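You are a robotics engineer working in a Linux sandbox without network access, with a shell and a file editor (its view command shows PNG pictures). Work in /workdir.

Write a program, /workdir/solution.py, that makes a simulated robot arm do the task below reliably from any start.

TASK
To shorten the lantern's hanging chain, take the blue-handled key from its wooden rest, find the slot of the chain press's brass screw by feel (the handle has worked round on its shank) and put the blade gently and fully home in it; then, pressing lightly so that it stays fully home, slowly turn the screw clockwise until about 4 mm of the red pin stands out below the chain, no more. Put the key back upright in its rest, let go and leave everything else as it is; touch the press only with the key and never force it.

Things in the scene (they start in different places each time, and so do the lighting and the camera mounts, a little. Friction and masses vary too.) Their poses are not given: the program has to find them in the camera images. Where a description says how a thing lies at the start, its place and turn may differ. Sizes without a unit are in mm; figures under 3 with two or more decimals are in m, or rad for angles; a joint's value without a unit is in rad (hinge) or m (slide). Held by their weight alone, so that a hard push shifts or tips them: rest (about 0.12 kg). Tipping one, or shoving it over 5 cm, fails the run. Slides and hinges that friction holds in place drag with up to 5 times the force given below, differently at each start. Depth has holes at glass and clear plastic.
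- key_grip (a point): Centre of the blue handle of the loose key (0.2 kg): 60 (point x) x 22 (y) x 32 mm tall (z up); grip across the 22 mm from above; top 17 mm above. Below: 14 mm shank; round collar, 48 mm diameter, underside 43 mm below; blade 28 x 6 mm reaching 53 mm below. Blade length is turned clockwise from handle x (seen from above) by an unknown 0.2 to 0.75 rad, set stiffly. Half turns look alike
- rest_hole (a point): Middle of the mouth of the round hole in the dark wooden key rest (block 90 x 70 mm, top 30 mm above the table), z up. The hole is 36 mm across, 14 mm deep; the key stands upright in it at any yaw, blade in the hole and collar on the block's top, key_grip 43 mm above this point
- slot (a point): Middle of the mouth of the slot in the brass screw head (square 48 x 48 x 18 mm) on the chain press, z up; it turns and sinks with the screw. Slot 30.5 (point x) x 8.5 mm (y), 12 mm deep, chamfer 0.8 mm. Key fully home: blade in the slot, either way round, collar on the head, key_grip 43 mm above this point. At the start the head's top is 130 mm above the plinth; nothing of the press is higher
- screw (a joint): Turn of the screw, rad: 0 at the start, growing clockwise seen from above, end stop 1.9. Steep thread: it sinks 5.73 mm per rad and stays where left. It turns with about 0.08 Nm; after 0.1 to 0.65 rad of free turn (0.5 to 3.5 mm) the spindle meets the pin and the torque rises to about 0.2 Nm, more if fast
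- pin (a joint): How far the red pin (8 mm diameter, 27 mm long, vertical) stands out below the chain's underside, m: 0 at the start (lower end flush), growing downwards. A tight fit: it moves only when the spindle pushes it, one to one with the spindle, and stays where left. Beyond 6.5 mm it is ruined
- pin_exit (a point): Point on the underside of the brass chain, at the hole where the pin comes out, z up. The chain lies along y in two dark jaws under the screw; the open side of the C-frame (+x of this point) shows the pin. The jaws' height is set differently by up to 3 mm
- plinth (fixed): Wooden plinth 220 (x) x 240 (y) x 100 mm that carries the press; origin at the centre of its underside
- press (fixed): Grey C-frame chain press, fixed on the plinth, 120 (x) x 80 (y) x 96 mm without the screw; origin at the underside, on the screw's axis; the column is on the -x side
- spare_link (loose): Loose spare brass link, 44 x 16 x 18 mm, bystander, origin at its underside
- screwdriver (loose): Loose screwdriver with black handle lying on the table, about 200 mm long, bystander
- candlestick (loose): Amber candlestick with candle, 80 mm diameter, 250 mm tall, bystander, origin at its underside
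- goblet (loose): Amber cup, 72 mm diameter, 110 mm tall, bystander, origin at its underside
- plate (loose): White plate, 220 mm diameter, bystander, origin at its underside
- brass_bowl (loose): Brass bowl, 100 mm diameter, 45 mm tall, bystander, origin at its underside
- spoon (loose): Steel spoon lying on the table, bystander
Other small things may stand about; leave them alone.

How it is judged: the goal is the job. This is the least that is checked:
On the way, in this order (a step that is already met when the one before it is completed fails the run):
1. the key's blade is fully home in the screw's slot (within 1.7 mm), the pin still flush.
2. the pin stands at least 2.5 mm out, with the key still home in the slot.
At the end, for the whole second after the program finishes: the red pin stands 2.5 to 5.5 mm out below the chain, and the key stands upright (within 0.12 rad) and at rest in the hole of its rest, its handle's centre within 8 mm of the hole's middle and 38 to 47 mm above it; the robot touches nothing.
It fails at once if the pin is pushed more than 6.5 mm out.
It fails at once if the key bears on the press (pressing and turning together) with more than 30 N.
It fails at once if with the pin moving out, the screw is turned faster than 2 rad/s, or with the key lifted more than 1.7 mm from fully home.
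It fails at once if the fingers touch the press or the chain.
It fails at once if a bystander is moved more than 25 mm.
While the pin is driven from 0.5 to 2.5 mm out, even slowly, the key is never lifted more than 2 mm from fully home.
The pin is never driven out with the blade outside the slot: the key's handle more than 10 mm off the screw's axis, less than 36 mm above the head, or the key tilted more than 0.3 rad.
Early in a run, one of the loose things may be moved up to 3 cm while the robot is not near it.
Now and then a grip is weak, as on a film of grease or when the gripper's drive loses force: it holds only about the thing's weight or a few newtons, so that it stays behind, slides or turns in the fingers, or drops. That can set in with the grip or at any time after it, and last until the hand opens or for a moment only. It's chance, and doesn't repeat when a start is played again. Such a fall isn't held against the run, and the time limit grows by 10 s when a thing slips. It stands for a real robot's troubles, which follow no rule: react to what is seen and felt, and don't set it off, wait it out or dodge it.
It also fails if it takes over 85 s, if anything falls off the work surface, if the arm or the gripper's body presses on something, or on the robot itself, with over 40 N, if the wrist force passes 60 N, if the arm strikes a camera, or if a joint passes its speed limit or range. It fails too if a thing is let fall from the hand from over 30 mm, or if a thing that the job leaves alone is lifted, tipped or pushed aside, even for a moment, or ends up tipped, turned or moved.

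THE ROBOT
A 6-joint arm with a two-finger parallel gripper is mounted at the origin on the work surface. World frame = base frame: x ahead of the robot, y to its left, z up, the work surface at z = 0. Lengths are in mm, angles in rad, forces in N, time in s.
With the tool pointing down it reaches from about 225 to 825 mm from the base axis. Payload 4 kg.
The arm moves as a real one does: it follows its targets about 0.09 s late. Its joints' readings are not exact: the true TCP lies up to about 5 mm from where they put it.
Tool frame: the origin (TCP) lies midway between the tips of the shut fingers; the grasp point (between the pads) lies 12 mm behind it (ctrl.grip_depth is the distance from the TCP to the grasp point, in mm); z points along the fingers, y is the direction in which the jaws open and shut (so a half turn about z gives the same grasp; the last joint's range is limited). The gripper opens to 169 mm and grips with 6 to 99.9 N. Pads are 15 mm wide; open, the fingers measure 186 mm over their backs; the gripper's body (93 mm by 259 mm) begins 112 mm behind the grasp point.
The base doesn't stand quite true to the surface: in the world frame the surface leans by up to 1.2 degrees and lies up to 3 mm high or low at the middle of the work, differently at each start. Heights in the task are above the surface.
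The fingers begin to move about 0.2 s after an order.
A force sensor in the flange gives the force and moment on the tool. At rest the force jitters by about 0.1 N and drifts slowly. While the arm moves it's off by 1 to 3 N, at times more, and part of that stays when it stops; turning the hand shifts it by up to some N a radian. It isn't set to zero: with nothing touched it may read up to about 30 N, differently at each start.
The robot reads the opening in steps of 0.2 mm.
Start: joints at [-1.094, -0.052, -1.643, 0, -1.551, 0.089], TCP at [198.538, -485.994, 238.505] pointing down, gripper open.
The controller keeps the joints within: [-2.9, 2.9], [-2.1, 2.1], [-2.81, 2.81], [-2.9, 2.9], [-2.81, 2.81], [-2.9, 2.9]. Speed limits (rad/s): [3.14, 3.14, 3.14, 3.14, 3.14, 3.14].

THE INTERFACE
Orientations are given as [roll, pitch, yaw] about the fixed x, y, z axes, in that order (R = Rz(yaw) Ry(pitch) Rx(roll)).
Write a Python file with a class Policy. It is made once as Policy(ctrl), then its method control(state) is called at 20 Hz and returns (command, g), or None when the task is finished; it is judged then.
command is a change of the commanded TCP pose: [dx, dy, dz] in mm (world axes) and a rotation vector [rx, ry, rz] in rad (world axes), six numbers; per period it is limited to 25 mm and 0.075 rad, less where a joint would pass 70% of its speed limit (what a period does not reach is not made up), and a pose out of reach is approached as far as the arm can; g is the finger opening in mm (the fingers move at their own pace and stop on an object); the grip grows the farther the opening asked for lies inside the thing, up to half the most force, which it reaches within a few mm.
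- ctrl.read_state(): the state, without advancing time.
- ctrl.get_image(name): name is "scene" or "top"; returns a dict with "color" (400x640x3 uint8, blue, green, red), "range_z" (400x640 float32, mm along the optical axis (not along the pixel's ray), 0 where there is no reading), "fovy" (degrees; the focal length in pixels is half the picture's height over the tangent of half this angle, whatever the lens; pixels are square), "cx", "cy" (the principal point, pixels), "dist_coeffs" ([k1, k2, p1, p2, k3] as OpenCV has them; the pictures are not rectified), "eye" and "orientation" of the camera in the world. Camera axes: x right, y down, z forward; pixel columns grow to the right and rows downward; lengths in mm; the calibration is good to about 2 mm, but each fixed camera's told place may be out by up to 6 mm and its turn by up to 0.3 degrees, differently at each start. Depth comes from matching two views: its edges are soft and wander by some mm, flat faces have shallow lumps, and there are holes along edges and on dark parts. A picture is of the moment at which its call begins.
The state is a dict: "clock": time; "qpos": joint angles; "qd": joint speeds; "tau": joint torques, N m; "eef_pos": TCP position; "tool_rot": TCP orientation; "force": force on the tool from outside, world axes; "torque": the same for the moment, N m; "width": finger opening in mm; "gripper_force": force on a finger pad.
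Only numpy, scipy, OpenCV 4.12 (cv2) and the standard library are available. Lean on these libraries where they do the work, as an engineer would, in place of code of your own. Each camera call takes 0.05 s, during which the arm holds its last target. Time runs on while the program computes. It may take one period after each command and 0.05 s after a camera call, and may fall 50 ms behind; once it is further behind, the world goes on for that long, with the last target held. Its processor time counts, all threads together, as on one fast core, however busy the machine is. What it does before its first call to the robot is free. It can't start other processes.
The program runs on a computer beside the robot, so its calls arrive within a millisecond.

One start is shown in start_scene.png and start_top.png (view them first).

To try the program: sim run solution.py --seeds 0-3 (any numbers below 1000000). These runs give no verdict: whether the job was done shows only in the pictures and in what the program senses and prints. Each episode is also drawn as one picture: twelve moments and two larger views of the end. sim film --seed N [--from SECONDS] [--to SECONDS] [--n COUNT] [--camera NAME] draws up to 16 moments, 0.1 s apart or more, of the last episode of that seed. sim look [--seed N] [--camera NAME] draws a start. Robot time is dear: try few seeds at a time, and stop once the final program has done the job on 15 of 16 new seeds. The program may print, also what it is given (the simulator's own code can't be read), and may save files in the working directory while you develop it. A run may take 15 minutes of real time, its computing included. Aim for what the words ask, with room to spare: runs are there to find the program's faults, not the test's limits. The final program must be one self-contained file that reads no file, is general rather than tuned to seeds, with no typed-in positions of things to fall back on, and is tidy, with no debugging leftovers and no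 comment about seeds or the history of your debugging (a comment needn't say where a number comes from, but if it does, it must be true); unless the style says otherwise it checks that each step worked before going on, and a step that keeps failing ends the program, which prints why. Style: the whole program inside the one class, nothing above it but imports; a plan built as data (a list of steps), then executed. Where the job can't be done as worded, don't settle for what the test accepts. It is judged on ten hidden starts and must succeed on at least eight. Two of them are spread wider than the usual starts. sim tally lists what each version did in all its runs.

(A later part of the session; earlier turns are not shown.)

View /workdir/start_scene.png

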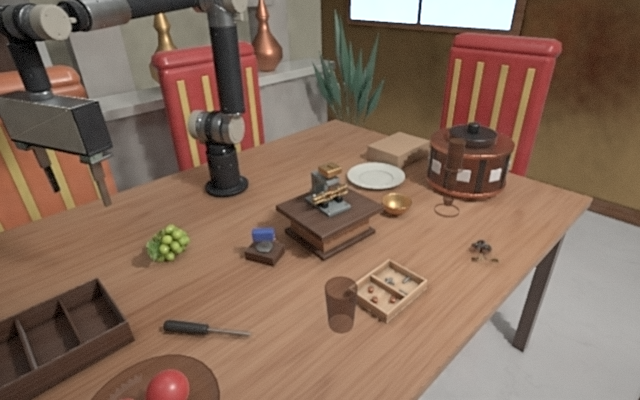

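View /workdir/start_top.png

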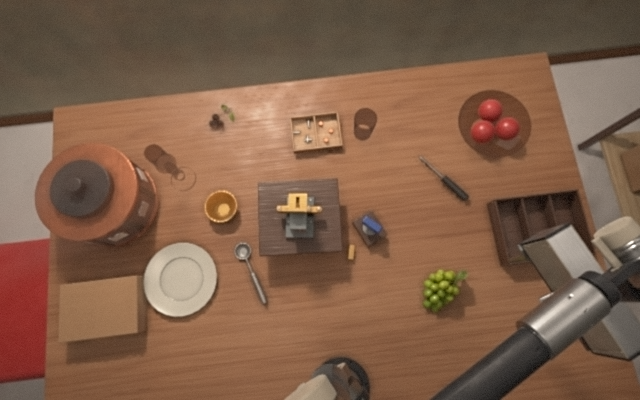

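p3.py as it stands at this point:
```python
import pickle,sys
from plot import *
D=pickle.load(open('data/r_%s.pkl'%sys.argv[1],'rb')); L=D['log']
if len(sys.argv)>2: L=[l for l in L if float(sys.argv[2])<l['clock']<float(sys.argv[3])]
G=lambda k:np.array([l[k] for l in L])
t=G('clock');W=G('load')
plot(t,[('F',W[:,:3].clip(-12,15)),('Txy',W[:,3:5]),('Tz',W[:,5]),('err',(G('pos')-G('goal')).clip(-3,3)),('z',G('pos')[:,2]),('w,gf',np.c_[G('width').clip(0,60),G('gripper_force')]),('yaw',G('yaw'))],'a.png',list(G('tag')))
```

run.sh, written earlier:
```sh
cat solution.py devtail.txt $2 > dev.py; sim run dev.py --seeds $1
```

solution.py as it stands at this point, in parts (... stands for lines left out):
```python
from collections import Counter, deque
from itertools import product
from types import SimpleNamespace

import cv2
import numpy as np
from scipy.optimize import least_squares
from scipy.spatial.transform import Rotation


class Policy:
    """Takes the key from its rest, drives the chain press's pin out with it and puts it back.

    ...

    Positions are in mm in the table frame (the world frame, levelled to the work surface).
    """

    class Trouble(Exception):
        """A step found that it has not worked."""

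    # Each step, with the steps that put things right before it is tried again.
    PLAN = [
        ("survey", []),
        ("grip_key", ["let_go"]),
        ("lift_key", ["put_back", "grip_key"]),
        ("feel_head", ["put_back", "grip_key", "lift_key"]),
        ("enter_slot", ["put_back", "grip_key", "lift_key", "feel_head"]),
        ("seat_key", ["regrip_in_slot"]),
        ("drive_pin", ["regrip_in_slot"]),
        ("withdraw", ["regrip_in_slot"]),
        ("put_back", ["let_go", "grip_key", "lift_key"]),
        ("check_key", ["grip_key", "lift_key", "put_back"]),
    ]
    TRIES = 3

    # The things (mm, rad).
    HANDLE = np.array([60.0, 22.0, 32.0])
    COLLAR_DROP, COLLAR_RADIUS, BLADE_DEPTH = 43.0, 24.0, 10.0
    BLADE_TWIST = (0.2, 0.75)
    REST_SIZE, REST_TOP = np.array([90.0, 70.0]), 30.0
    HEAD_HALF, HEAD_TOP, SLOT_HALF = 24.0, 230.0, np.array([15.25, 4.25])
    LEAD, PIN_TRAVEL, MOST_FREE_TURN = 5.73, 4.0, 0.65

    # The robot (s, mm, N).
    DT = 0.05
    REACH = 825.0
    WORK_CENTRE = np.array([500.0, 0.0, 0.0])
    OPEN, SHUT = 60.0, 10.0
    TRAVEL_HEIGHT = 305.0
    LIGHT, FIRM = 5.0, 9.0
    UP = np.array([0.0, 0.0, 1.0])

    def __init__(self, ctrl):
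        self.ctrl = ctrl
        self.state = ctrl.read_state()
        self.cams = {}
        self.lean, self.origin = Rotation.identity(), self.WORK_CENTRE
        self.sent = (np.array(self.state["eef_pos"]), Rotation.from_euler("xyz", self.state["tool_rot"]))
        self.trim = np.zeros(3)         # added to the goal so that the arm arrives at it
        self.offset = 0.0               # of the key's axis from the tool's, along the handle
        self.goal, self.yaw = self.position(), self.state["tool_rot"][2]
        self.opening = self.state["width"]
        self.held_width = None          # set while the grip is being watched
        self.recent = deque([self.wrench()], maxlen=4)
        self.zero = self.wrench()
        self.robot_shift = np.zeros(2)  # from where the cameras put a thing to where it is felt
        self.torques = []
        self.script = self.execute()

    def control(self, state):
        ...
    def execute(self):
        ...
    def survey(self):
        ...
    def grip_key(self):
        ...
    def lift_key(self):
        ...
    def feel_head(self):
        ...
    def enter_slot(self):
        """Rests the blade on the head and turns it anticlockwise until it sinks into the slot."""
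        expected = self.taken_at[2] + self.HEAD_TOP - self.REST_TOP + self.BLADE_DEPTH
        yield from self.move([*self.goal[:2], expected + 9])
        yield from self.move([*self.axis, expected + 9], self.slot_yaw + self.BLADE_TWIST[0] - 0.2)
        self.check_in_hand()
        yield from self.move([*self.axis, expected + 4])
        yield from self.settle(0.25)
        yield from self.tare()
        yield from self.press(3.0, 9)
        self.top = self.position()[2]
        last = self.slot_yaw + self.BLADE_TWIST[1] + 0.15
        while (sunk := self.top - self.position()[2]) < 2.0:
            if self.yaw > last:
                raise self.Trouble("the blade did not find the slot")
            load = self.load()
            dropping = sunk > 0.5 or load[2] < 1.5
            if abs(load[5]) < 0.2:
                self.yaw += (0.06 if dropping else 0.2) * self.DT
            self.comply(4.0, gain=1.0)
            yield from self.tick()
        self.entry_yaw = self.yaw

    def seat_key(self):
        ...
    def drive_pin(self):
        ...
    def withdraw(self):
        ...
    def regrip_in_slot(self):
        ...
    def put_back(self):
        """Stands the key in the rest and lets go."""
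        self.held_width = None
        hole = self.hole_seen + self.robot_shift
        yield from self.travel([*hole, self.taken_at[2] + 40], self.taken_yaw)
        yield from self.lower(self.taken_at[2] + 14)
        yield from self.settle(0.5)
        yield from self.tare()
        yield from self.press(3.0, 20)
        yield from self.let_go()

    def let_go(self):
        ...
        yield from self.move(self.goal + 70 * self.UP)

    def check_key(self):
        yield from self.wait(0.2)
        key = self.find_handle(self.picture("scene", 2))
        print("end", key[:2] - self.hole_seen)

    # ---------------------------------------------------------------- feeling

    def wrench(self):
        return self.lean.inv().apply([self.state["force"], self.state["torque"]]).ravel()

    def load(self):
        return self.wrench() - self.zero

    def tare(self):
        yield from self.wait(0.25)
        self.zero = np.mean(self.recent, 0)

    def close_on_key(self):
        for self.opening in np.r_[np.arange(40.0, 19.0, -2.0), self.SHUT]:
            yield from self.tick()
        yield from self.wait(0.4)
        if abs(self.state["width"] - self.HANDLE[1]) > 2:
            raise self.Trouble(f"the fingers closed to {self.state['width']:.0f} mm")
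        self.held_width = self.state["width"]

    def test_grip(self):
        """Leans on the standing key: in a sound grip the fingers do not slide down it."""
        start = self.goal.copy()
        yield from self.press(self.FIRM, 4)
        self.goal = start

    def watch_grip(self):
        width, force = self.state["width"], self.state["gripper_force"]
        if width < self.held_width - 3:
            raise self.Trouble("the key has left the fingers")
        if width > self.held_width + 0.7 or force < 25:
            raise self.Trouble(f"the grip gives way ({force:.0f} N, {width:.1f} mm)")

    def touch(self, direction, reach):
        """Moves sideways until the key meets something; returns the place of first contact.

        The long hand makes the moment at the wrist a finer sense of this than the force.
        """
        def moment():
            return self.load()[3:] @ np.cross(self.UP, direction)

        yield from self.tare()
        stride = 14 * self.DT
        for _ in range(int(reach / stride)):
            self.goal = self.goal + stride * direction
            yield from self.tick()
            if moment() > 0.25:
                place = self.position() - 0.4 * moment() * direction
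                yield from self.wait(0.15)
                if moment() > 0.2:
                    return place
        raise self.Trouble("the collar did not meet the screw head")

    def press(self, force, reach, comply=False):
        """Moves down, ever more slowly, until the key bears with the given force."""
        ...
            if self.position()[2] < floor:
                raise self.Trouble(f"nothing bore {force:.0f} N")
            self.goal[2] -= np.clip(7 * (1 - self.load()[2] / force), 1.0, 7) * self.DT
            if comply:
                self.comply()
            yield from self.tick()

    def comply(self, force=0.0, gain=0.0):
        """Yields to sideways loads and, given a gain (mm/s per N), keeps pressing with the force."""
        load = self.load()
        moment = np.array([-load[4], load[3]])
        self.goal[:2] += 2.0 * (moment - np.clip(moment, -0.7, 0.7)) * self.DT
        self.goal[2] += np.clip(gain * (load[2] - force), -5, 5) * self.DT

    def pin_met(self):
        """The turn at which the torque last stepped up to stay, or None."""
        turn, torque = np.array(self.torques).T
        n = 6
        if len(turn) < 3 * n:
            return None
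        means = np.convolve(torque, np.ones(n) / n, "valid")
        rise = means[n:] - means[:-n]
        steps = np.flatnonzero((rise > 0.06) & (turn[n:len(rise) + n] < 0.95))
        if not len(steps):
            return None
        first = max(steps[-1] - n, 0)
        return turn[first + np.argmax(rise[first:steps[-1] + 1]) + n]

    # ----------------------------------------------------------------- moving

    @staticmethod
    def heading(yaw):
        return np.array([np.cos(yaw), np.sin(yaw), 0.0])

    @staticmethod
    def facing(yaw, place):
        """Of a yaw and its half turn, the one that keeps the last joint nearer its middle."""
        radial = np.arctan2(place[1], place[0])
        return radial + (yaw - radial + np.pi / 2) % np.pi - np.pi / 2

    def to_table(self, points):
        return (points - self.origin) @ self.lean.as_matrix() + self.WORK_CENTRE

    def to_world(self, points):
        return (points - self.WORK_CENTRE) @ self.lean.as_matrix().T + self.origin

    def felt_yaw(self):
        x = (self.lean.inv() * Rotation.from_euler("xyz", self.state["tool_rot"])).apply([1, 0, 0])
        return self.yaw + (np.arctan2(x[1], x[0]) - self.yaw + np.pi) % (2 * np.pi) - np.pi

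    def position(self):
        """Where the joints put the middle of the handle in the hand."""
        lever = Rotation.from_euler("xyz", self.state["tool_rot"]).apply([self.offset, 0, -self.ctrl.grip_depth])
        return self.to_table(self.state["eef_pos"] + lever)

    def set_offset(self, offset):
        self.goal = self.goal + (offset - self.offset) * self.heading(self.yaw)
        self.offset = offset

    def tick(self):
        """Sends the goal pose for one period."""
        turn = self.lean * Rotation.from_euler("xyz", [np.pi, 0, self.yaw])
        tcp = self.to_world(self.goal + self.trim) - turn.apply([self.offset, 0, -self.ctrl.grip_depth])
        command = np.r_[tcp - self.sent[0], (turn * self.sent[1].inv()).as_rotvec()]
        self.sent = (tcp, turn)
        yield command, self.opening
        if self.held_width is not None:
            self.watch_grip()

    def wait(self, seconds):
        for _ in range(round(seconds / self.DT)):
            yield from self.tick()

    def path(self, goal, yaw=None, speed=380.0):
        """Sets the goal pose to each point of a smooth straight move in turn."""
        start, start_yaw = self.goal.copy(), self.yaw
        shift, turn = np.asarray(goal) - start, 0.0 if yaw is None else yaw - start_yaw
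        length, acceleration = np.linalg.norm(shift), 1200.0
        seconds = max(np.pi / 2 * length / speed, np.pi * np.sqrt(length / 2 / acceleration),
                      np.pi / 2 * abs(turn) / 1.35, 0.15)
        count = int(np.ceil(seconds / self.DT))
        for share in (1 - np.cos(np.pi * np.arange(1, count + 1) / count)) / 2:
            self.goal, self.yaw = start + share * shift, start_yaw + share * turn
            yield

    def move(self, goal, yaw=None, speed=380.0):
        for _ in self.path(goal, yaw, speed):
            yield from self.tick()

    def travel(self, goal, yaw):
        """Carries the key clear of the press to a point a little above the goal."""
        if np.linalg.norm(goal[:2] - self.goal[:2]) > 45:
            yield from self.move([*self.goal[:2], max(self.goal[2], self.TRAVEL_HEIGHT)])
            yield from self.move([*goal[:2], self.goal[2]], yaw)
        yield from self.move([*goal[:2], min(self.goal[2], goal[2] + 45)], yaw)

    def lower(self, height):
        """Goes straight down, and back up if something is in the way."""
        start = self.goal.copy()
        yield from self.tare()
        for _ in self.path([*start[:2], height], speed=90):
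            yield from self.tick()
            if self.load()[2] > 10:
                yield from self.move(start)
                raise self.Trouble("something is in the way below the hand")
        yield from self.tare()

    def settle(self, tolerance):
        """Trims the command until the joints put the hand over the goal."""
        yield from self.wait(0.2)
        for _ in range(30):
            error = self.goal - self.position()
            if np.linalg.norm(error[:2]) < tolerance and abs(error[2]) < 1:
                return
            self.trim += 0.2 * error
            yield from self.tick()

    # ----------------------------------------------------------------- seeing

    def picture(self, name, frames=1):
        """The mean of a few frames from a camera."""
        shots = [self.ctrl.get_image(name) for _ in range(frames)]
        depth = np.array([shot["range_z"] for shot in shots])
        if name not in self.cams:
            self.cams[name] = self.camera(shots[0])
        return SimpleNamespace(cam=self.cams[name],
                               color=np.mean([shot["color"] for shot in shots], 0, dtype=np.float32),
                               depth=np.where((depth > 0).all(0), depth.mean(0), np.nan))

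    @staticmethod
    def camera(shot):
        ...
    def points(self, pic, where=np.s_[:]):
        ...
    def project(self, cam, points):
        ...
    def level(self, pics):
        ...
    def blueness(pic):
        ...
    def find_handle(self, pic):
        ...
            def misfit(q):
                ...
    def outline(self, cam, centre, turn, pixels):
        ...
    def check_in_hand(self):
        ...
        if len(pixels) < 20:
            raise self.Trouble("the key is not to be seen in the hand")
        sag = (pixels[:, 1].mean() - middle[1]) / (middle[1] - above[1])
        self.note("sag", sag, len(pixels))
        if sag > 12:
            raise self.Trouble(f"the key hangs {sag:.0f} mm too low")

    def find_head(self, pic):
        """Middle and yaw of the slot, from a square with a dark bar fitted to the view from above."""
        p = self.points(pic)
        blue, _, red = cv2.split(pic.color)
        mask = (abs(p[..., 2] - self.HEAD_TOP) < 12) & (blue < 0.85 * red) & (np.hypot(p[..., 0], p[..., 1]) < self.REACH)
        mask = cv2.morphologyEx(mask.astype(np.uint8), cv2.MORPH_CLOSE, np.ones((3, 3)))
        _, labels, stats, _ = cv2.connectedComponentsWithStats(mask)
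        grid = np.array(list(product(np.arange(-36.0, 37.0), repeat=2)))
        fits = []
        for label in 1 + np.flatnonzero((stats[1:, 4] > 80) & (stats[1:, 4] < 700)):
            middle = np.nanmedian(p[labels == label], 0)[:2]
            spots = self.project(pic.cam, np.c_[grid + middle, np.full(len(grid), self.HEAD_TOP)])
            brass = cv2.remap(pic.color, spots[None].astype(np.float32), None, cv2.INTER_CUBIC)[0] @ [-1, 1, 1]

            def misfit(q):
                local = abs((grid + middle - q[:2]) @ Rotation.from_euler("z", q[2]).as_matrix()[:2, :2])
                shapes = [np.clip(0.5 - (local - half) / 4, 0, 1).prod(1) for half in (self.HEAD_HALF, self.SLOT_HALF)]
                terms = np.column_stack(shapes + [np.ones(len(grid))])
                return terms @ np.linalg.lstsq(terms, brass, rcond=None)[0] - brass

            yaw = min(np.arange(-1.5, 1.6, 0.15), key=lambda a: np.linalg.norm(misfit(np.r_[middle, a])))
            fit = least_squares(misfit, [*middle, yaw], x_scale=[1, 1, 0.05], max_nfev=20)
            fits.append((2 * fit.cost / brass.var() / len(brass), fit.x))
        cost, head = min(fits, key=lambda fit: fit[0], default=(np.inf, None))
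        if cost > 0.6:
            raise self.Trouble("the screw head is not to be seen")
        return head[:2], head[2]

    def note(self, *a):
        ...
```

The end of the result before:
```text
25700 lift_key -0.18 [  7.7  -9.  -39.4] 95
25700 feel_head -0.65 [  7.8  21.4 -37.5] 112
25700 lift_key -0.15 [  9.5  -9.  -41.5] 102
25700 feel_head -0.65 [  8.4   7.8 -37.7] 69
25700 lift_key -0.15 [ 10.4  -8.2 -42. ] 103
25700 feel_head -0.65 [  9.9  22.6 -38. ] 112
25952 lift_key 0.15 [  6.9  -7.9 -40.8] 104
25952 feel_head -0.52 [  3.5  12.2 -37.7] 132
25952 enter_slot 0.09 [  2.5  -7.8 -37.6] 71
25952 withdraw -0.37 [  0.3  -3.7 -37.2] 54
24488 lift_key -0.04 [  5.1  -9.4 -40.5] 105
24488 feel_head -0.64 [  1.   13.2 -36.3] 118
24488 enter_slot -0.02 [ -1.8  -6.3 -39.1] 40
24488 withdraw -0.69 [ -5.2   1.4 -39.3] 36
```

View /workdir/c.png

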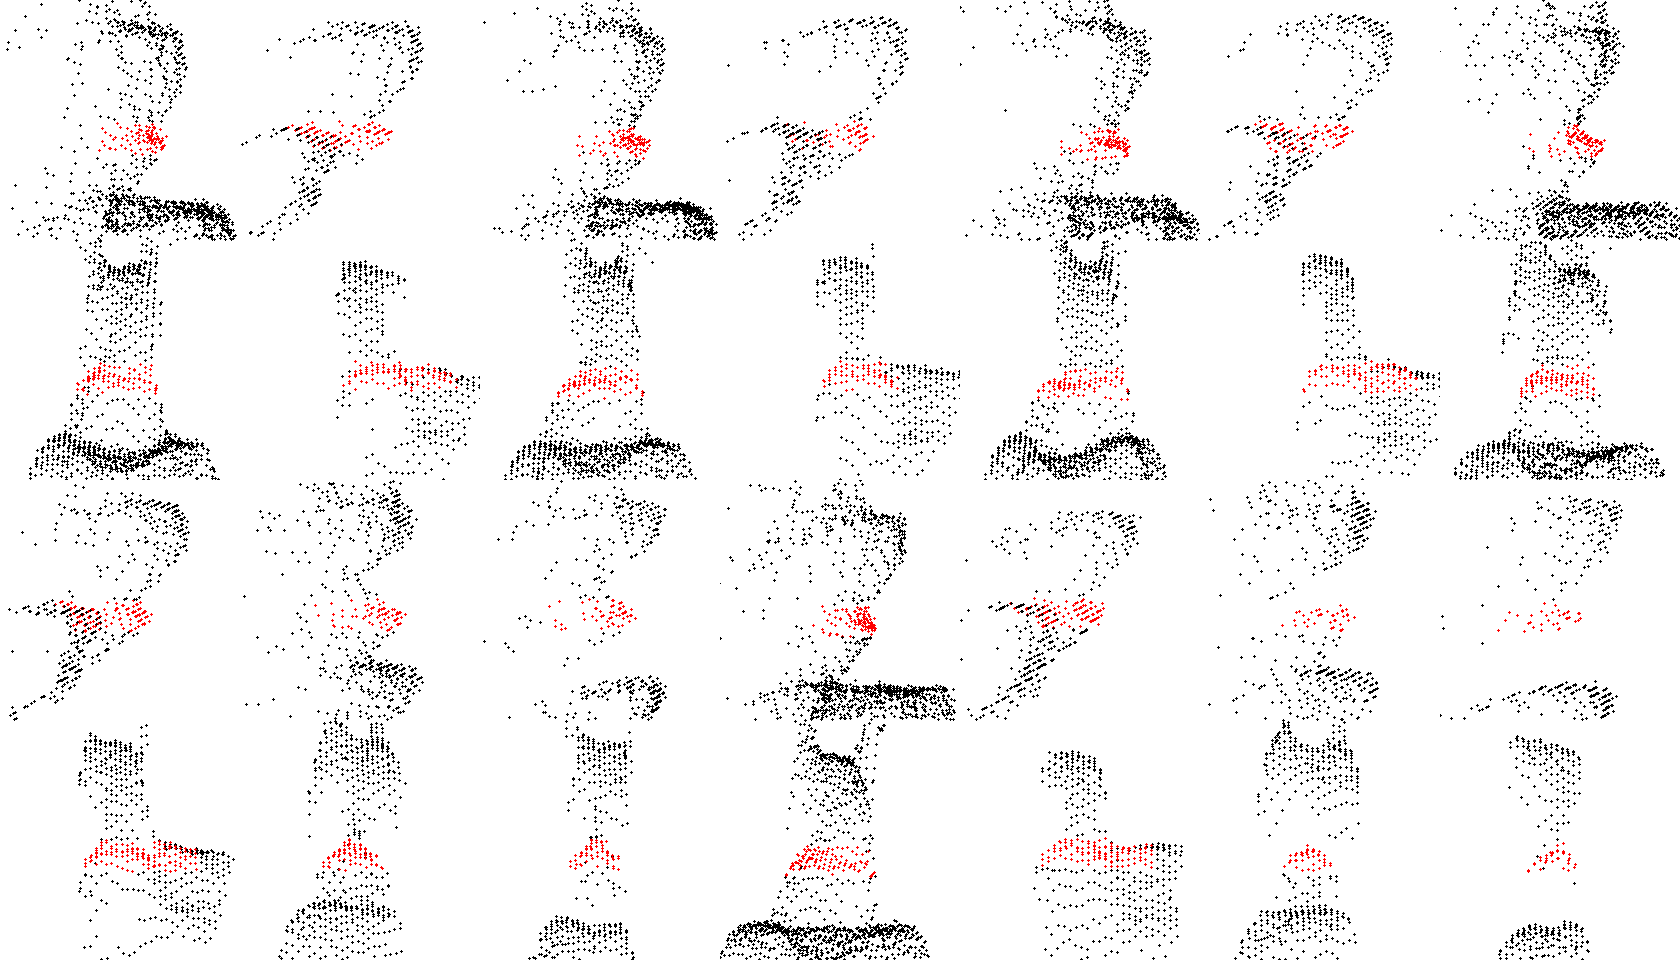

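```bash
cd /workdir; cat > p6.py <<'E'
import pickle,sys,numpy as np
for k in sys.argv[1:]:
    D=pickle.load(open('data/r_%s.pkl'%k,'rb')); L=D['log']; print(k,D['attrs'].get('robot_shift'))
    i=next(i for i,l in enumerate(L) if l['width']<23)
    for l in L[i-10:i+5]:
        y=l['yaw']; print('  w %.1f gf %.2f m %.3f'%(l['width'],l['gripper_force'],l['load'][3:5]@[np.cos(y),np.sin(y)]))
    print([ (l['tag'],round(l['clock'],1)) for j,l in enumerate(L) if j==0 or l['tag']!=L[j-1]['tag']])
E
python3 p6.py 25700 25952 24488; python3 p3.py 25952 0 20
```

View /workdir/a.png

```text
25700 [0. 0.]
  w 54.5 gf 0.00 m 0.002
  w 45.0 gf 0.00 m -0.006
  w 39.2 gf 0.00 m -0.017
  w 35.9 gf 0.00 m -0.005
  w 33.3 gf 0.00 m -0.003
  w 31.1 gf 0.00 m -0.022
  w 29.1 gf 0.00 m -0.020
  w 27.1 gf 0.00 m 0.003
  w 25.1 gf 0.15 m -0.064
  w 23.1 gf 0.21 m -0.102
  w 21.8 gf 49.95 m -0.067
  w 21.8 gf 49.95 m -0.067
  w 21.8 gf 49.95 m -0.053
  w 21.8 gf 49.95 m -0.036
  w 21.8 gf 49.95 m -0.050
[('survey', 0.0), ('grip_key', 0.1), ('lift_key', 7.4), ('feel_head', 8.2), ('put_back', 11.6), ('grip_key', 19.4), ('lift_key', 23.9), ('feel_head', 24.6), ('put_back', 28.0), ('grip_key', 36.0), ('lift_key', 40.1), ('feel_head', 41.0)]
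25952 [ 0.17678944 -4.7086506 ]
  w 54.5 gf 0.00 m 0.008
  w 45.0 gf 0.00 m -0.004
  w 39.2 gf 0.00 m -0.021
  w 35.9 gf 0.00 m 0.010
  w 33.3 gf 0.00 m -0.008
  w 31.1 gf 0.00 m -0.003
  w 29.1 gf 0.00 m -0.008
  w 27.1 gf 0.04 m -0.001
  w 25.1 gf 0.22 m -0.084
  w 23.1 gf 0.21 m -0.095
  w 21.8 gf 49.96 m -0.043
  w 21.8 gf 49.95 m -0.037
  w 21.8 gf 49.95 m -0.041
  w 21.8 gf 49.95 m -0.029
  w 21.8 gf 49.95 m -0.038
[('survey', 0.0), ('grip_key', 0.1), ('lift_key', 7.4), ('feel_head', 8.2), ('enter_slot', 19.4), ('seat_key', 25.8), ('drive_pin', 27.3), ('withdraw', 32.0), ('put_back', 33.6), ('check_key', 41.2)]
24488 [-5.72445685 -4.73545473]
  w 54.5 gf 0.00 m -0.015
  w 45.0 gf 0.00 m 0.018
  w 39.2 gf 0.00 m 0.013
  w 35.9 gf 0.00 m 0.004
  w 33.3 gf 0.00 m -0.012
  w 31.1 gf 0.00 m 0.009
  w 29.1 gf 0.00 m -0.004
  w 27.1 gf 0.00 m 0.002
  w 25.1 gf 0.00 m -0.001
  w 23.1 gf 0.11 m -0.066
  w 21.8 gf 49.95 m -0.020
  w 21.8 gf 49.95 m -0.032
  w 21.8 gf 49.95 m -0.025
  w 21.8 gf 49.95 m -0.031
  w 21.8 gf 49.95 m -0.046
[('survey', 0.0), ('grip_key', 0.1), ('lift_key', 6.7), ('feel_head', 7.5), ('enter_slot', 20.1), ('seat_key', 25.7), ('drive_pin', 27.3), ('withdraw', 31.9), ('put_back', 33.9), ('check_key', 42.7)]
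```

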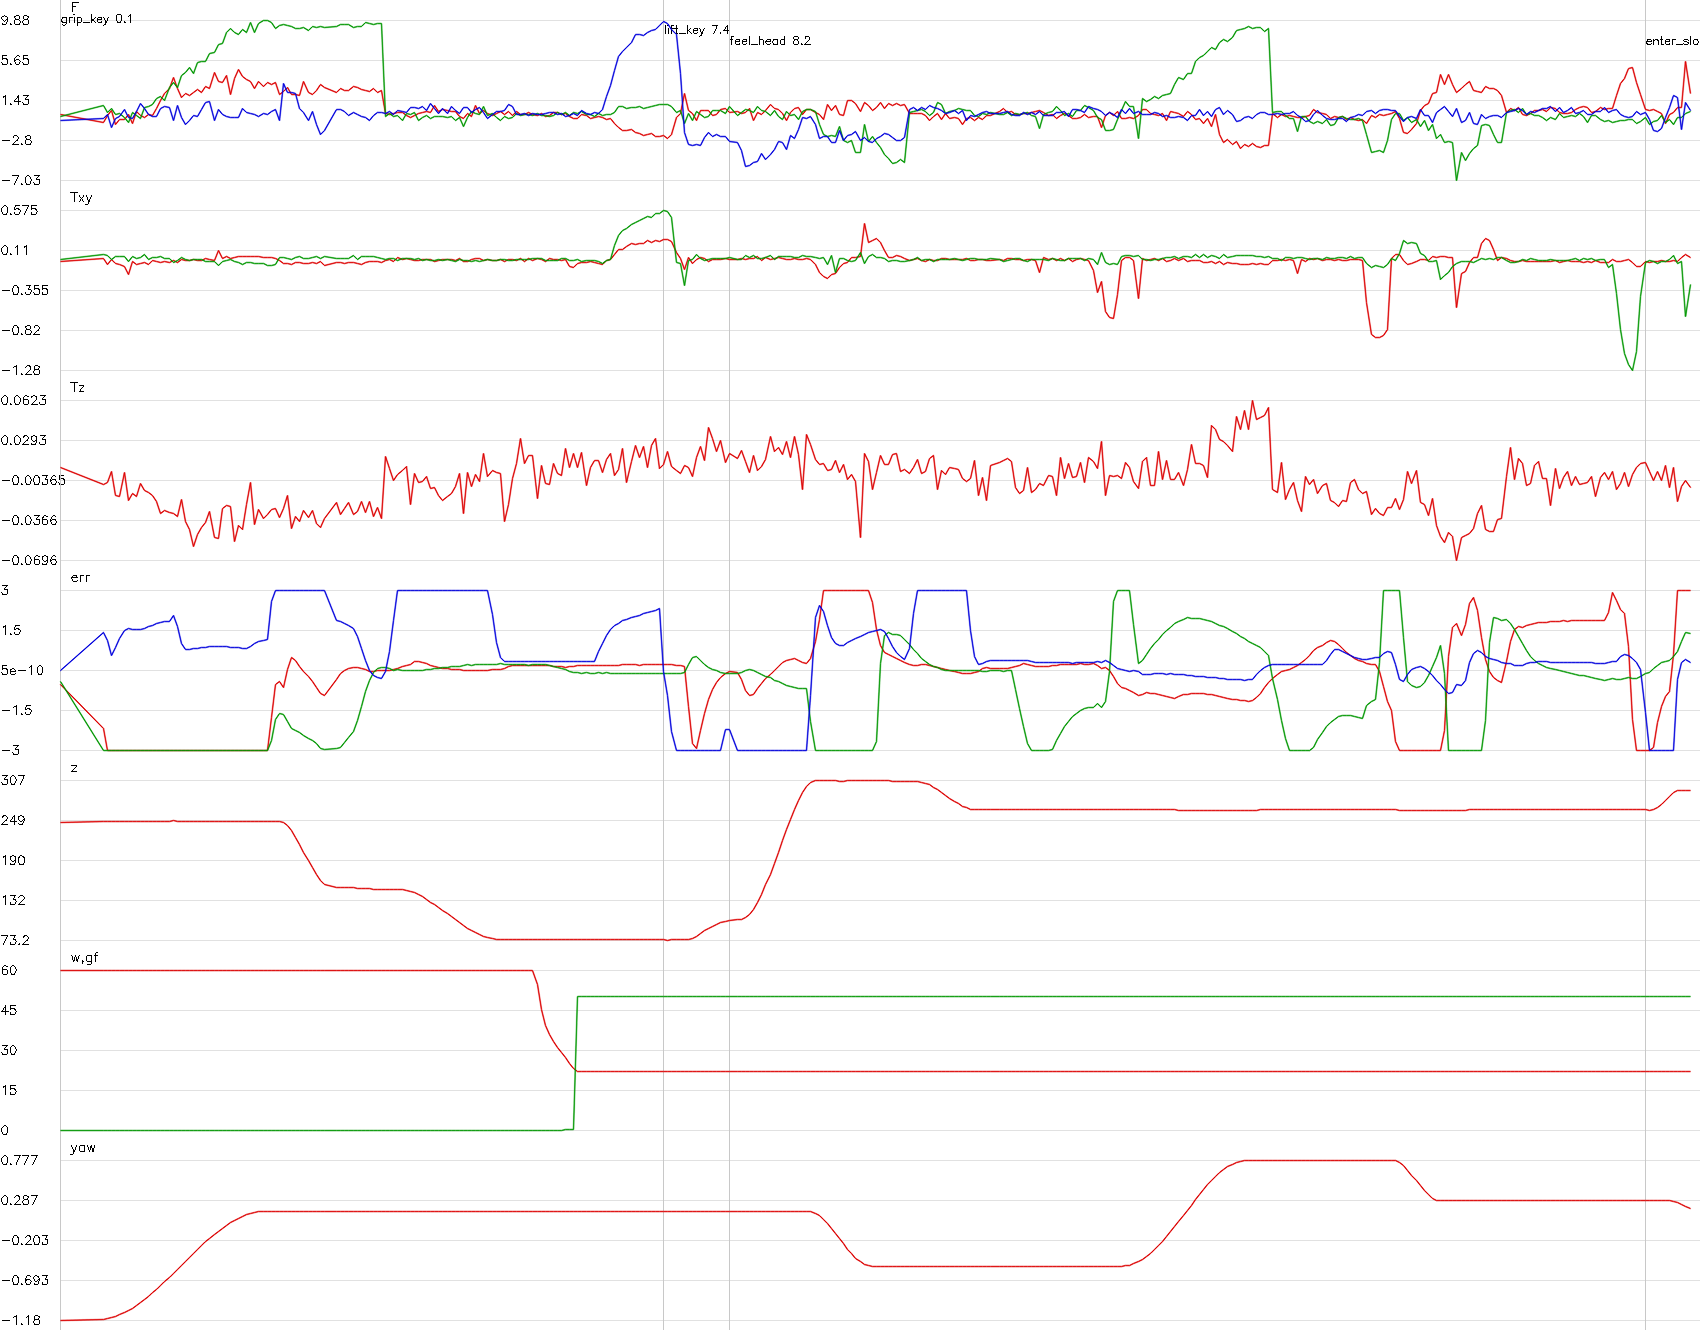

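```bash
cd /workdir; cat > edit1.py <<'E'
import re
s=open('solution.py').read()
def between(a,b,new):
    global s
    i=s.index(a); j=s.index(b,i); s=s[:i]+new+s[j:]
def rep(a,b):
    global s
    assert s.count(a)==1,(a,s.count(a)); s=s.replace(a,b)
rep("from scipy.optimize","from scipy.ndimage import uniform_filter1d\nfrom scipy.optimize")
between("    # Each step, with","    TRIES",'''    FETCH = ["grip_key", "lift_key"]
    WORK = ["feel_head", "enter_slot", "seat_key", "drive_pin"]
    RETURN = ["put_back", "check_key"]
    PLAN = ["survey", *FETCH, *WORK, "withdraw", *RETURN]
    # What is left to do after a mishap, by where the key is: with the pin still to drive, and with it driven.
    RESUME = {
        "unseen": (PLAN, []),
        "rest": ([*FETCH, *WORK, "withdraw", *RETURN], ["check_key"]),
        "askew": ([*FETCH, *WORK, "withdraw", *RETURN], [*FETCH, *RETURN]),
        "hand": (["put_back", *FETCH, *WORK, "withdraw", *RETURN], RETURN),
        "slot": (["regrip_in_slot", "seat_key", "drive_pin", "withdraw", *RETURN],
                 ["regrip_in_slot", "withdraw", *RETURN]),
    }
''')
between("        self.held_width = None          #","    # ---------------------------------------------------------------- feeling",'''        self.held_width = None          # the fingers' opening while they hold the key
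        self.acceleration = self.BRISK
        self.recent = deque([self.wrench()], maxlen=4)
        self.zero = self.wrench()
        self.robot_shift = np.zeros(2)  # from where the cameras put a thing to where it is felt
        self.key_is, self.driven = "unseen", False
        self.hole = self.entry_yaw = None
        self.torques = []               # (turn of the key, torque) while the screw is driven
        self.script = self.execute()

    def control(self, state):
        self.state = state
        self.recent.append(self.wrench())
        return next(self.script, None)

    def execute(self):
        queue, failures = list(self.PLAN), Counter()
        while queue:
            self.step = queue.pop(0)
            try:
                yield from getattr(self, self.step)()
                if self.step == "seek_key":
                    queue = list(self.RESUME[self.key_is][self.driven])
            except self.Trouble as why:
                failures[self.step] += 1
                print(f"{self.state['clock']:.1f} s: {self.step} failed: {why}")
                if failures[self.step] >= self.TRIES:
                    print(f"Stopping, as {self.step} keeps failing: {why}")
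                    return
                queue = ["seek_key"]
        print(f"Done after {self.state['clock']:.1f} s")

    # ------------------------------------------------------------------ steps

    def survey(self):
        """Levels the frame to the table and finds the key and the screw head."""
        yield from self.wait(self.DT)
        top, scene = self.picture("top", 3), self.picture("scene", 3)
        self.level([top, scene])
        self.goal = self.position()
        keys = [self.find_handle(pic, self.KEY_IN_REST) for pic in (top, scene)]
        if keys[0] is None or keys[1] is None or np.linalg.norm(keys[0][:2] - keys[1][:2]) > 25:
            raise self.Trouble("the cameras do not both show the key in its rest")
        middle = (keys[0][:2] + keys[1][:2]) / 2
        for pic, key in zip((top, scene), keys):
            pic.cam.eye += self.lean.apply(np.r_[middle - key[:2], 0])
        self.key_seen = np.r_[middle, keys[0][2]]
        self.head_seen, slot_yaw = self.find_head(top)
        self.slot_yaw = self.facing(slot_yaw, self.head_seen)
        self.key_is = "rest"

    def grip_key(self):
        """Grips the key standing in the rest, after a last look at it from close above."""
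        self.set_offset(0.0)
        self.opening = self.OPEN
        for _ in range(3):
            spot = self.key_seen[:2] + self.robot_shift
            yaw = self.facing(self.key_seen[2], spot)
            if np.linalg.norm(spot - self.goal[:2]) > 60:
                yield from self.move([*spot, self.goal[2]], yaw)
            yield from self.move([*spot, self.KEY_IN_REST + self.LOOK_HEIGHT], yaw)
            key = self.find_handle(self.picture("scene", 2), self.KEY_IN_REST)
            if key is None:
                raise self.Trouble("the key is not standing in its rest")
            if np.linalg.norm(key[:2] - self.key_seen[:2]) < 2.5 and abs(np.sin(key[2] - yaw)) < 0.25:
                break
            self.key_seen = key
        else:
            raise self.Trouble("the key does not stay in one place")
        yield from self.settle(1.0)
        yield from self.lower(self.KEY_IN_REST)
        nudge = yield from self.close_on_key()
        self.taken_at, self.taken_yaw = self.position(), self.yaw
        if self.hole is None:
            # Nudged farther than its play in the hole, the key takes the rest along.
            self.hole = self.taken_at[:2] + np.clip(nudge, -4.5, 4.5) * self.heading(self.yaw + np.pi / 2)[:2]
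            self.hole_seen = self.key_seen[:2]
        self.note("nudge", nudge)
        yield from self.test_grip()

    def lift_key(self):
        self.key_is = "hand"
        yield from self.move(self.goal + 30 * self.UP, speed=60)
        self.check_in_hand()

    def feel_head(self):
        """Finds the screw's axis, and the key's place in the hand, with three touches of the collar.

        Two touches on one side of the head, with the hand turned differently, tell the key's
        offset along its handle from the place of that side; a third finds the next side.
        """
        along, across = self.heading(self.slot_yaw), self.heading(self.slot_yaw + np.pi / 2)
        centre = np.r_[self.head_seen + self.robot_shift, 0]
        if across @ (self.goal - centre) < 0:
            across = -across
        gap = self.HEAD_HALF + self.COLLAR_RADIUS
        margin = 9 if self.robot_shift.any() else 16
        level = (self.taken_at[2] + self.HEAD_TOP - self.REST_TOP - 10) * self.UP
        yaws = self.slot_yaw + np.array([-0.6, 0.7, 0.7])
        start = centre + (gap + margin) * across + level
        yield from self.travel(start, yaws[0])
        yield from self.lower(start[2])
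        self.check_in_hand()
        first = yield from self.touch(-across, 2 * margin)
        yield from self.move(first + 6 * across)
        yield from self.move(first + 11 * across, yaws[1])
        second = yield from self.touch(-across, 28)
        offset = (first - second) @ across / ((self.heading(yaws[1]) - self.heading(yaws[0])) @ across)
        side = (second + offset * self.heading(yaws[1])) @ across - gap
        self.set_offset(offset)
        centre += (side - centre @ across) * across
        yield from self.move(centre + (gap + 7) * across + level)
        yield from self.move(centre + (gap + 7) * across + (gap + margin) * along + level, yaws[2])
        yield from self.move(centre + (gap + margin) * along + level)
        third = yield from self.touch(-along, 2 * margin)
        centre += ((third - centre) @ along - gap) * along
        yield from self.move(third + 5 * along)
        if abs(offset) > 14 or np.linalg.norm(centre[:2] - self.head_seen) > 20:
            raise self.Trouble("the touches do not agree with the pictures")
        self.axis = centre[:2]
        self.robot_shift = self.axis - self.head_seen

    def enter_slot(self):
        """Rests the blade on the head and turns it anticlockwise until it sinks into the slot."""
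        expected = self.taken_at[2] + self.HEAD_TOP - self.REST_TOP + self.BLADE_DEPTH
        yield from self.move([*self.goal[:2], expected + 12])
        sag = self.check_in_hand()
        yield from self.move([*self.axis, expected + 12], self.slot_yaw + self.BLADE_TWIST[0] - 0.2)
        yield from self.move([*self.axis, expected + 4 + max(sag - 3, 0)])
        yield from self.settle(0.3)
        yield from self.tare()
        yield from self.press(2.5, 15)
        self.top = self.position()[2]
        last = self.slot_yaw + self.BLADE_TWIST[1] + 0.15
        while (sunk := self.top - self.position()[2]) < 2.0:
            if self.yaw > last:
                raise self.Trouble("the blade did not find the slot")
            load = self.load()
            if abs(load[5]) < 0.2:
                self.yaw += (0.06 if sunk > 0.4 or load[2] < 0.7 else 0.2) * self.DT
            self.comply(3.5, gain=1.0)
            yield from self.tick()
        self.entry_yaw = self.yaw
        # A blade in the slot sinks freely; fingers that slide down the handle meet resistance.
        while self.load()[2] > 2.0:
            if self.top - self.position()[2] > 6 or self.position()[2] - self.goal[2] > 3:
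                raise self.Trouble("the key does not sink freely")
            self.goal[2] -= 4 * self.DT
            self.comply()
            yield from self.tick()
        self.key_is = "slot"
        self.home = self.top - self.BLADE_DEPTH

    def seat_key(self):
        """Pushes the key home and checks that the collar lies on the head."""
        yield from self.press(self.LIGHT, self.position()[2] - self.seat_height() + 2, comply=True)
        high = self.position()[2] - self.seat_height()
        self.note("high", high)
        if high > 0.8:
            raise self.Trouble(f"the key stops {high:.1f} mm short of home")

    def drive_pin(self):
        """Turns the screw, following it down, until the pin has travelled far enough."""
        rate = 0.22
        record_from = self.turned() + 0.04 if self.torques else -np.inf
        while True:
            turn, load = self.entry_yaw - self.felt_yaw(), self.load()
            if turn > record_from:
                # The torque about the screw's axis, with the share that pressing on the thread does.
                sideways = load[3:] @ self.heading(self.yaw) / self.HAND_LENGTH
                self.torques.append((turn, load[5] - self.offset * sideways + self.LEAD * load[2] / 1000))
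                record_from = turn
            met, sunk = self.pin_met(), self.home - self.position()[2]
            # Until the longest free travel is past, a rise in torque may be only the screw's own drag.
            if sunk > self.MOST_FREE_TRAVEL + 0.9 or turn > 1.0:
                if met is None:
                    raise self.Trouble("the spindle was not felt to meet the pin")
                if (turn - met) * self.LEAD >= self.PIN_TRAVEL - 0.2:
                    break
            if sunk > self.LEAD * self.turned() + 1.5:
                raise self.Trouble("the fingers slide down the handle")
            self.yaw -= rate * self.DT
            self.goal[2] -= self.LEAD * rate * self.DT
            self.comply(self.LIGHT, gain=0.5)
            yield from self.tick()
        self.driven = True
        yield from self.wait(0.2)
        print(f"By the turn since the spindle met it, the pin stands "
              f"{(self.entry_yaw - self.felt_yaw() - met) * self.LEAD:.1f} mm out")
        self.note("met", met)
        yield from self.move(self.goal, self.yaw + 0.06)

    def withdraw(self):
        yield from self.test_grip()
        yield from self.move(self.goal + 30 * self.UP, speed=50)
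        self.check_in_hand()
        self.key_is = "hand"

    def put_back(self):
        """Stands the key in the rest and lets go; if the blade lands beside the hole, feels about."""
        if np.linalg.norm(self.goal[:2] - self.hole) > 60:
            self.follow_rest()
        along, across = self.heading(self.taken_yaw)[:2], self.heading(self.taken_yaw + np.pi / 2)[:2]
        # The hole was felt with the tool's axis, as the key sat in the hand then.
        hole, seated = self.hole + self.offset * along, self.taken_at[2]
        yield from self.travel([*hole, seated + 10], self.taken_yaw)
        for a, b in ((0, 0), (6, 0), (-6, 0), (0, 6), (0, -6), (12, 0), (-12, 0)):
            sag = self.sag()
            spot = hole + a * along + b * across
            yield from self.move([*spot, self.goal[2]])
            yield from self.lower(min(self.goal[2], seated + self.BLADE_DEPTH + 4 + max(sag - 2, 0)))
            yield from self.settle(0.6)
            yield from self.press(2.5, self.goal[2] - seated + 15)
            high = self.position()[2] - seated
            self.note("rest", high, sag)
            if high < 4 or high - self.sag() < 5:
                break
            yield from self.move(self.goal + 5 * self.UP)
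        else:
            raise self.Trouble("the blade does not find the hole in the rest")
        self.key_is = "rest"
        yield from self.let_go()

    def check_key(self):
        """Looks whether the key stands upright in the middle of the rest."""
        yield from self.wait(0.2)
        key = self.find_handle(self.picture("scene", 3), self.KEY_IN_REST)
        if key is None:
            raise self.Trouble("the key is not standing in its rest")
        self.note("end", key[:2] - self.hole_seen)

    def seek_key(self):
        """After a mishap: finds out where the key is."""
        if self.key_is == "unseen":
            return
        if self.held_width is not None and self.key_is != "rest":
            self.acceleration = self.CAREFUL
            if self.key_is == "slot" and self.position()[2] - self.sag() > self.seat_height() + 8:
                self.key_is = "hand"
            return
        yield from self.let_go()
        pic = self.picture("scene", 2)
        if (key := self.find_handle(pic, self.KEY_IN_REST)) is not None:
            self.key_is, self.key_seen = "rest", key
        elif self.entry_yaw is not None and self.find_handle(pic, self.seat_height()) is not None:
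            self.key_is = "slot"
        else:
            raise self.Trouble("the key stands neither in its rest nor in the slot")

    def regrip_in_slot(self):
        """Lets the key settle in the slot and takes a fresh grip on it."""
        del self.torques[max(len(self.torques) - 4, 1):]
        self.held_width = None
        yaw = self.entry_yaw - max(self.turned() - 0.06, 0)
        yield from self.move(self.goal, yaw)
        self.opening = 40.0
        yield from self.wait(0.45)
        yield from self.move([*self.axis, self.goal[2]])
        yield from self.move([*self.axis, self.seat_height()], speed=90)
        yield from self.settle(0.5)
        yield from self.close_on_key()

''')
between("    def close_on_key","    def touch",'''    def close_on_key(self):
        """Closes the fingers slowly; returns how far to the hand's left the handle stood."""
        before, contacts = self.load(), []
        for self.opening in np.r_[np.arange(40.0, 19.0, -2.0), [self.SHUT] * 8]:
            yield from self.tick()
            if self.state["gripper_force"] > 0.05 and self.state["width"] > self.HANDLE[1] + 0.5:
                contacts.append((self.state["width"], (self.load() - before)[3:] @ self.heading(self.yaw)))
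        if abs(self.state["width"] - self.HANDLE[1]) > 2:
            raise self.Trouble(f"the fingers closed to {self.state['width']:.0f} mm")
        self.held_width, self.acceleration = self.state["width"], self.BRISK
        if not contacts:
            return 0.0
        return np.sign(sum(moment for _, moment in contacts)) * (contacts[0][0] + 1 - self.held_width) / 2

    def let_go(self):
        self.held_width, self.opening, self.acceleration = None, self.OPEN, self.BRISK
        yield from self.wait(0.6)
        yield from self.move(self.goal + self.LOOK_HEIGHT * self.UP)

    def test_grip(self):
        """Leans on the standing key: in a sound grip the fingers do not slide down it."""
        self.check_squeeze()
        start = self.goal.copy()
        yield from self.press(self.FIRM, 2.5)
        self.goal = start

    def check_squeeze(self):
        width, force = self.state["width"], self.state["gripper_force"]
        if width > self.held_width + 0.7 or force < 25:
            raise self.Trouble(f"the grip gives way ({force:.0f} N at {width:.1f} mm)")

    def check_in_hand(self):
        self.check_squeeze()
        if (sag := self.sag()) > 8:
            raise self.Trouble(f"the key has slid {sag:.0f} mm down in the fingers")
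        return sag

''')
rep("        yield from self.tare()\n        stride","        self.check_squeeze()\n        yield from self.tare()\n        stride")
between("    def comply","    # ----------------------------------------------------------------- moving",'''    def comply(self, force=0.0, gain=0.0):
        """Yields to sideways loads and, given a gain (mm/s per N), keeps pressing with the force."""
        self.check_squeeze()
        load = self.load()
        moment = np.array([-load[4], load[3]])
        self.goal[:2] += 2.5 * (moment - np.clip(moment, -0.5, 0.5)) * self.DT
        self.goal[2] += np.clip(gain * (load[2] - force), -5, 5) * self.DT

    def turned(self):
        """How far the key has turned clockwise since it entered the slot."""
        return max(self.torques[-1][0], 0.0) if self.torques else 0.0

    def seat_height(self):
        """The height of the handle with the key home in the slot."""
        return self.home - self.LEAD * max(self.turned() - 0.07, 0.0)

    def pin_met(self):
        """The turn half way up the last lasting rise in torque, or None."""
        turns, torques = np.array(self.torques).T
        grid, span = np.arange(turns[0], turns[-1], 0.01), 15
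        if len(grid) <= span:
            return None
        smooth = uniform_filter1d(np.interp(grid, turns, torques), 7, mode="nearest")
        rising = (smooth[span:] - smooth[:-span] > 0.06) & (grid[:-span] < 0.92)
        return grid[:-span][rising][-1] if rising.any() else None

''')
rep('''        if self.held_width is not None:
            self.watch_grip()
''','''        if self.held_width is not None and self.state["width"] < self.held_width - 4:
            self.held_width = None
            raise self.Trouble("the key has left the fingers")
''')
rep("length, acceleration = np.linalg.norm(shift), 1200.0","length = np.linalg.norm(shift)")
rep("length / 2 / acceleration","length / 2 / self.acceleration")
rep("    LEAD, PIN_TRAVEL, MOST_FREE_TURN = 5.73, 4.0, 0.65","    KEY_IN_REST = REST_TOP + COLLAR_DROP\n    LEAD, PIN_TRAVEL, MOST_FREE_TRAVEL = 5.73, 4.0, 3.5")
rep("    TRAVEL_HEIGHT = 305.0\n    LIGHT, FIRM = 5.0, 9.0","    HAND_LENGTH = 270.0\n    TRAVEL_HEIGHT, LOOK_HEIGHT = 310.0, 75.0\n    BRISK, CAREFUL = 1200.0, 600.0\n    LIGHT, FIRM = 4.5, 8.0")
between("    @staticmethod\n    def blueness","    def find_head",'''    @staticmethod
    def blueness(color):
        return (color[..., 0] - color[..., 2]) / (color[..., 0] + color[..., 2] + 20)

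    def cover(self, cam, centre, yaw, size, pixels, grow=0.0):
        """How much of each pixel an upright box covers, blurred as the camera's colours are."""
        corners = np.array(list(product((-0.5, 0.5), repeat=3))) * size
        image = self.project(cam, Rotation.from_euler("z", yaw).apply(corners) + centre)
        hull = image[cv2.convexHull(image.astype(np.float32), returnPoints=False)[:, 0]]
        edges = np.roll(hull, -1, 0) - hull
        normals = edges[:, ::-1] * [1, -1] / np.linalg.norm(edges, axis=1)[:, None]
        outside = (pixels @ normals.T - (hull * normals).sum(1)).max(1)
        return np.clip(0.5 - (outside - grow) / 2.5, 0, 1)

    @staticmethod
    def patch(pic, middle, half):
        """The pixels (column, row) of a square of the picture, and their colours."""
        pixels = np.round(middle).astype(int) + np.array(list(product(range(-half, half + 1), repeat=2)))
        pixels = pixels[((pixels >= 0) & (pixels < pic.depth.shape[::-1])).all(1)]
        return pixels, pic.color[pixels[:, 1], pixels[:, 0]]

    def find_handle(self, pic, height):
        """x, y and yaw of the key standing upright at a height, from its blue outline; or None."""
        mask = (self.blueness(pic.color) > 0.05) & (pic.color[..., 0] > 1.08 * pic.color[..., 1])
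        _, labels, stats, middles = cv2.connectedComponentsWithStats(mask.astype(np.uint8))
        fits = []
        for label in 1 + np.flatnonzero((stats[1:, 4] > 30) & (stats[1:, 4] < 900)):
            p = self.points(pic, labels == label)
            p = p[abs(p[:, 2] - height) < 30]
            if len(p) < 15 or np.hypot(*np.median(p[:, :2], 0)) > self.REACH:
                continue
            pixels, color = self.patch(pic, middles[label], stats[label, 2:4].max() // 2 + 4)
            seen = np.clip((self.blueness(color) + 0.06) / 0.2, 0, 1)

            def misfit(q):
                return self.cover(pic.cam, [q[0], q[1], height], q[2], self.HANDLE - 2, pixels, q[3]) - seen

            for yaw in (-1.0, 0.0, 1.0):
                fit = least_squares(misfit, [*np.median(p[:, :2], 0), yaw, 0], x_scale=[1, 1, 0.05, 0.4], max_nfev=20)
                fits.append((2 * fit.cost / seen.sum() + 0.03 * fit.x[3] ** 2, fit.x[:3]))
        cost, key = min(fits, key=lambda fit: fit[0], default=(np.inf, None))
        self.note("handle", cost, key if key is not None else 0)
        return key if cost < 0.4 else None

    def sag(self):
        """How far below the pads' middle the camera shows the handle's."""
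        pic = self.picture("scene")
        along, across = self.heading(self.yaw), self.heading(self.yaw + np.pi / 2)
        grip = self.position() - np.r_[self.robot_shift, 0]
        pixels, color = self.patch(pic, self.project(pic.cam, grip - 10 * self.UP)[0], 22)
        seen = np.clip((self.blueness(color) - 0.01) / 0.1, 0, 1)
        if seen.sum() < 15:
            raise self.Trouble("the key is not to be seen in the hand")
        near = np.sign(across @ (pic.cam.eye - grip))
        finger = grip - self.offset * along + 16 * near * across + 38 * self.UP
        visible = self.cover(pic.cam, finger, self.yaw, [16, 10, 100], pixels) < 0.3

        def misfit(q):
            centre = grip + q[0] * along + q[1] * across - q[2] * self.UP
            shown = self.cover(pic.cam, centre, self.yaw, self.HANDLE - 2, pixels, -0.4)
            return np.r_[(shown - seen) * visible, q[:2] / 2]

        fits = [least_squares(misfit, [1, 0, start], max_nfev=12) for start in (0, 18)]
        self.note("sag", min(fits, key=lambda fit: fit.cost).x[2])
        return min(fits, key=lambda fit: fit.cost).x[2]

    def follow_rest(self):
        """Looks for the empty rest in the depth pictures, in case it has been moved."""
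        cell, half = 2.0, 55
        votes = np.zeros((2 * half + 1, 2 * half + 1), np.float32)
        for name in self.cams:
            pic = self.picture(name)
            pixels, _ = self.patch(pic, self.project(pic.cam, [*self.hole_seen, self.REST_TOP])[0], 50)
            p = self.points(pic, (pixels[:, 1], pixels[:, 0]))
            p = p[(abs(p[:, :2] - self.hole_seen).max(1) < half * cell) & (p[:, 2] < self.REST_TOP + 8)]
            x, y = np.round((p[:, :2] - self.hole_seen) / cell).astype(int).T + half
            np.add.at(votes, (x, y), np.clip((p[:, 2] - self.REST_TOP / 2) / 10, -1, 1))
        grid = cell * np.array(list(product(range(-34, 35), repeat=2)))
        best = (0.0, None)
        for yaw in np.arange(0, np.pi, 0.1):
            outside = (abs(grid @ Rotation.from_euler("z", yaw).as_matrix()[:2, :2]) - self.REST_SIZE / 2).max(1)
            shape = np.clip(-outside / 4, -1, 1) * (outside < 10) * (np.linalg.norm(grid, axis=1) > 22)
            scores = cv2.matchTemplate(votes, shape.reshape(69, 69).astype(np.float32), cv2.TM_CCORR)
            if scores.max() > best[0]:
                best = (scores.max(), cell * (np.array(np.unravel_index(scores.argmax(), scores.shape)) - half + 34))
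        score, shift = best
        self.note("restseen", score, shift)
        if score > 400 and np.linalg.norm(shift) > 8:
            self.hole, self.hole_seen = self.hole + shift, self.hole_seen + shift

''')
open('solution.py','w').write(s)
E
python3 edit1.py && sh run.sh 0,3,4,5
```

```text
seed 0: ran (44.54 s, 0.24 s of it while the program computed)
  peaks (forces smoothed over 0.04 s; joint_speed as a share of its limit): {'wrist_N': 9.03, 'joint_speed': 0.44}
  printed:
    By the turn since the spindle met it, the pin stands 3.9 mm out
    Done after 43.0 s
    id 25700 shift [-1.77 -3.63] off -1.34 twist 0.67 top-exp -1.03 depth 10.0
    0.1 handle 0.06 [ 557.7  -174.21   -0.18] | 0.1 handle 0.14 [ 556.59 -173.37   -0.2 ] | 3.2 handle 0.16 [ 556.65 -173.     -0.19] | 6.6 nudge -2.15 | 8.0 sag -3.39 | 11.4 sag -0.63 | 19.9 sag 0.85 | 28.6 high 0.01 | 33.6 met 0.38 | 35.1 sag -3.08 | 35.1 restseen 1035.56 [4. 0.] | 37.5 sag -1.28 | 41.6 rest -0.04 -1.28 | 43.0 handle 0.17 [ 556.03 -172.54   -0.18] | 43.0 end [-1.11  1.25]
seed 3: ran (46.06 s, 0.21 s of it while the program computed)
  peaks (forces smoothed over 0.04 s; joint_speed as a share of its limit): {'wrist_N': 8.55, 'joint_speed': 0.57}
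  printed:
    By the turn since the spindle met it, the pin stands 4.0 mm out
    Done after 44.5 s
    id 23793 shift [-3.42 -2.91] off -2.58 twist 0.44 top-exp 0.42 depth 10.0
    0.1 handle 0.02 [ 418.63 -193.37    0.47] | 0.1 handle 0.05 [ 417.89 -187.17    0.36] | 3.1 handle 0.06 [ 419.12 -189.75    0.36] | 6.5 nudge 2.15 | 7.8 sag 1.51 | 11.8 sag 0.32 | 20.1 sag -0.15 | 27.8 high -0.03 | 34.0 met 0.64 | 35.5 sag -1.33 | 35.5 restseen 930.56 [0. 0.] | 38.6 sag 1.67 | 43.1 rest -0.04 1.67 | 44.5 handle 0.06 [ 420.03 -189.86    0.37] | 44.5 end [1.78 0.41]
seed 4: ran (43.88 s, 0.23 s of it while the program computed)
  peaks (forces smoothed over 0.04 s; joint_speed as a share of its limit): {'wrist_N': 8.19, 'joint_speed': 0.57}
  printed:
    By the turn since the spindle met it, the pin stands 4.0 mm out
    Done after 42.4 s
    id 25589 shift [ 1.95 -2.61] off 6.86 twist 0.44 top-exp -0.13 depth 10.0
    0.1 handle 0.04 [ 596.02 -210.11    0.13] | 0.1 handle 0.22 [ 599.69 -207.19   -0.07] | 3.2 handle 0.22 [ 592.15 -206.25    0.14] | 3.5 handle 0.22 [ 592.13 -206.26    0.14] | 6.8 nudge -4.16 | 8.2 sag -5.13 | 11.9 sag -3.26 | 19.8 sag -2.07 | 26.5 high -0.03 | 31.8 met 0.42 | 34.5 sag -5.35 | 34.5 restseen 1012.54 [ 4. -4.] | 37.0 sag -5.49 | 41.0 rest 0.0 -5.49 | 42.4 handle 0.22 [ 592.78 -207.19    0.13] | 42.4 end [ 0.64 -0.94]
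seed 5: stopped at 85.00 s: out of time (85.0 s, 0.15 s of it while the program computed)
  peaks (forces smoothed over 0.04 s; joint_speed as a share of its limit): {'wrist_N': 8.84, 'joint_speed': 0.63}
seed 0 drawn, picture: /workdir/pics/film_17_0.png
seed 3 drawn, picture: /workdir/pics/film_17_3.png
seed 4 drawn, picture: /workdir/pics/film_17_4.png
seed 5 drawn, picture: /workdir/pics/film_17_5.png
4 run
```

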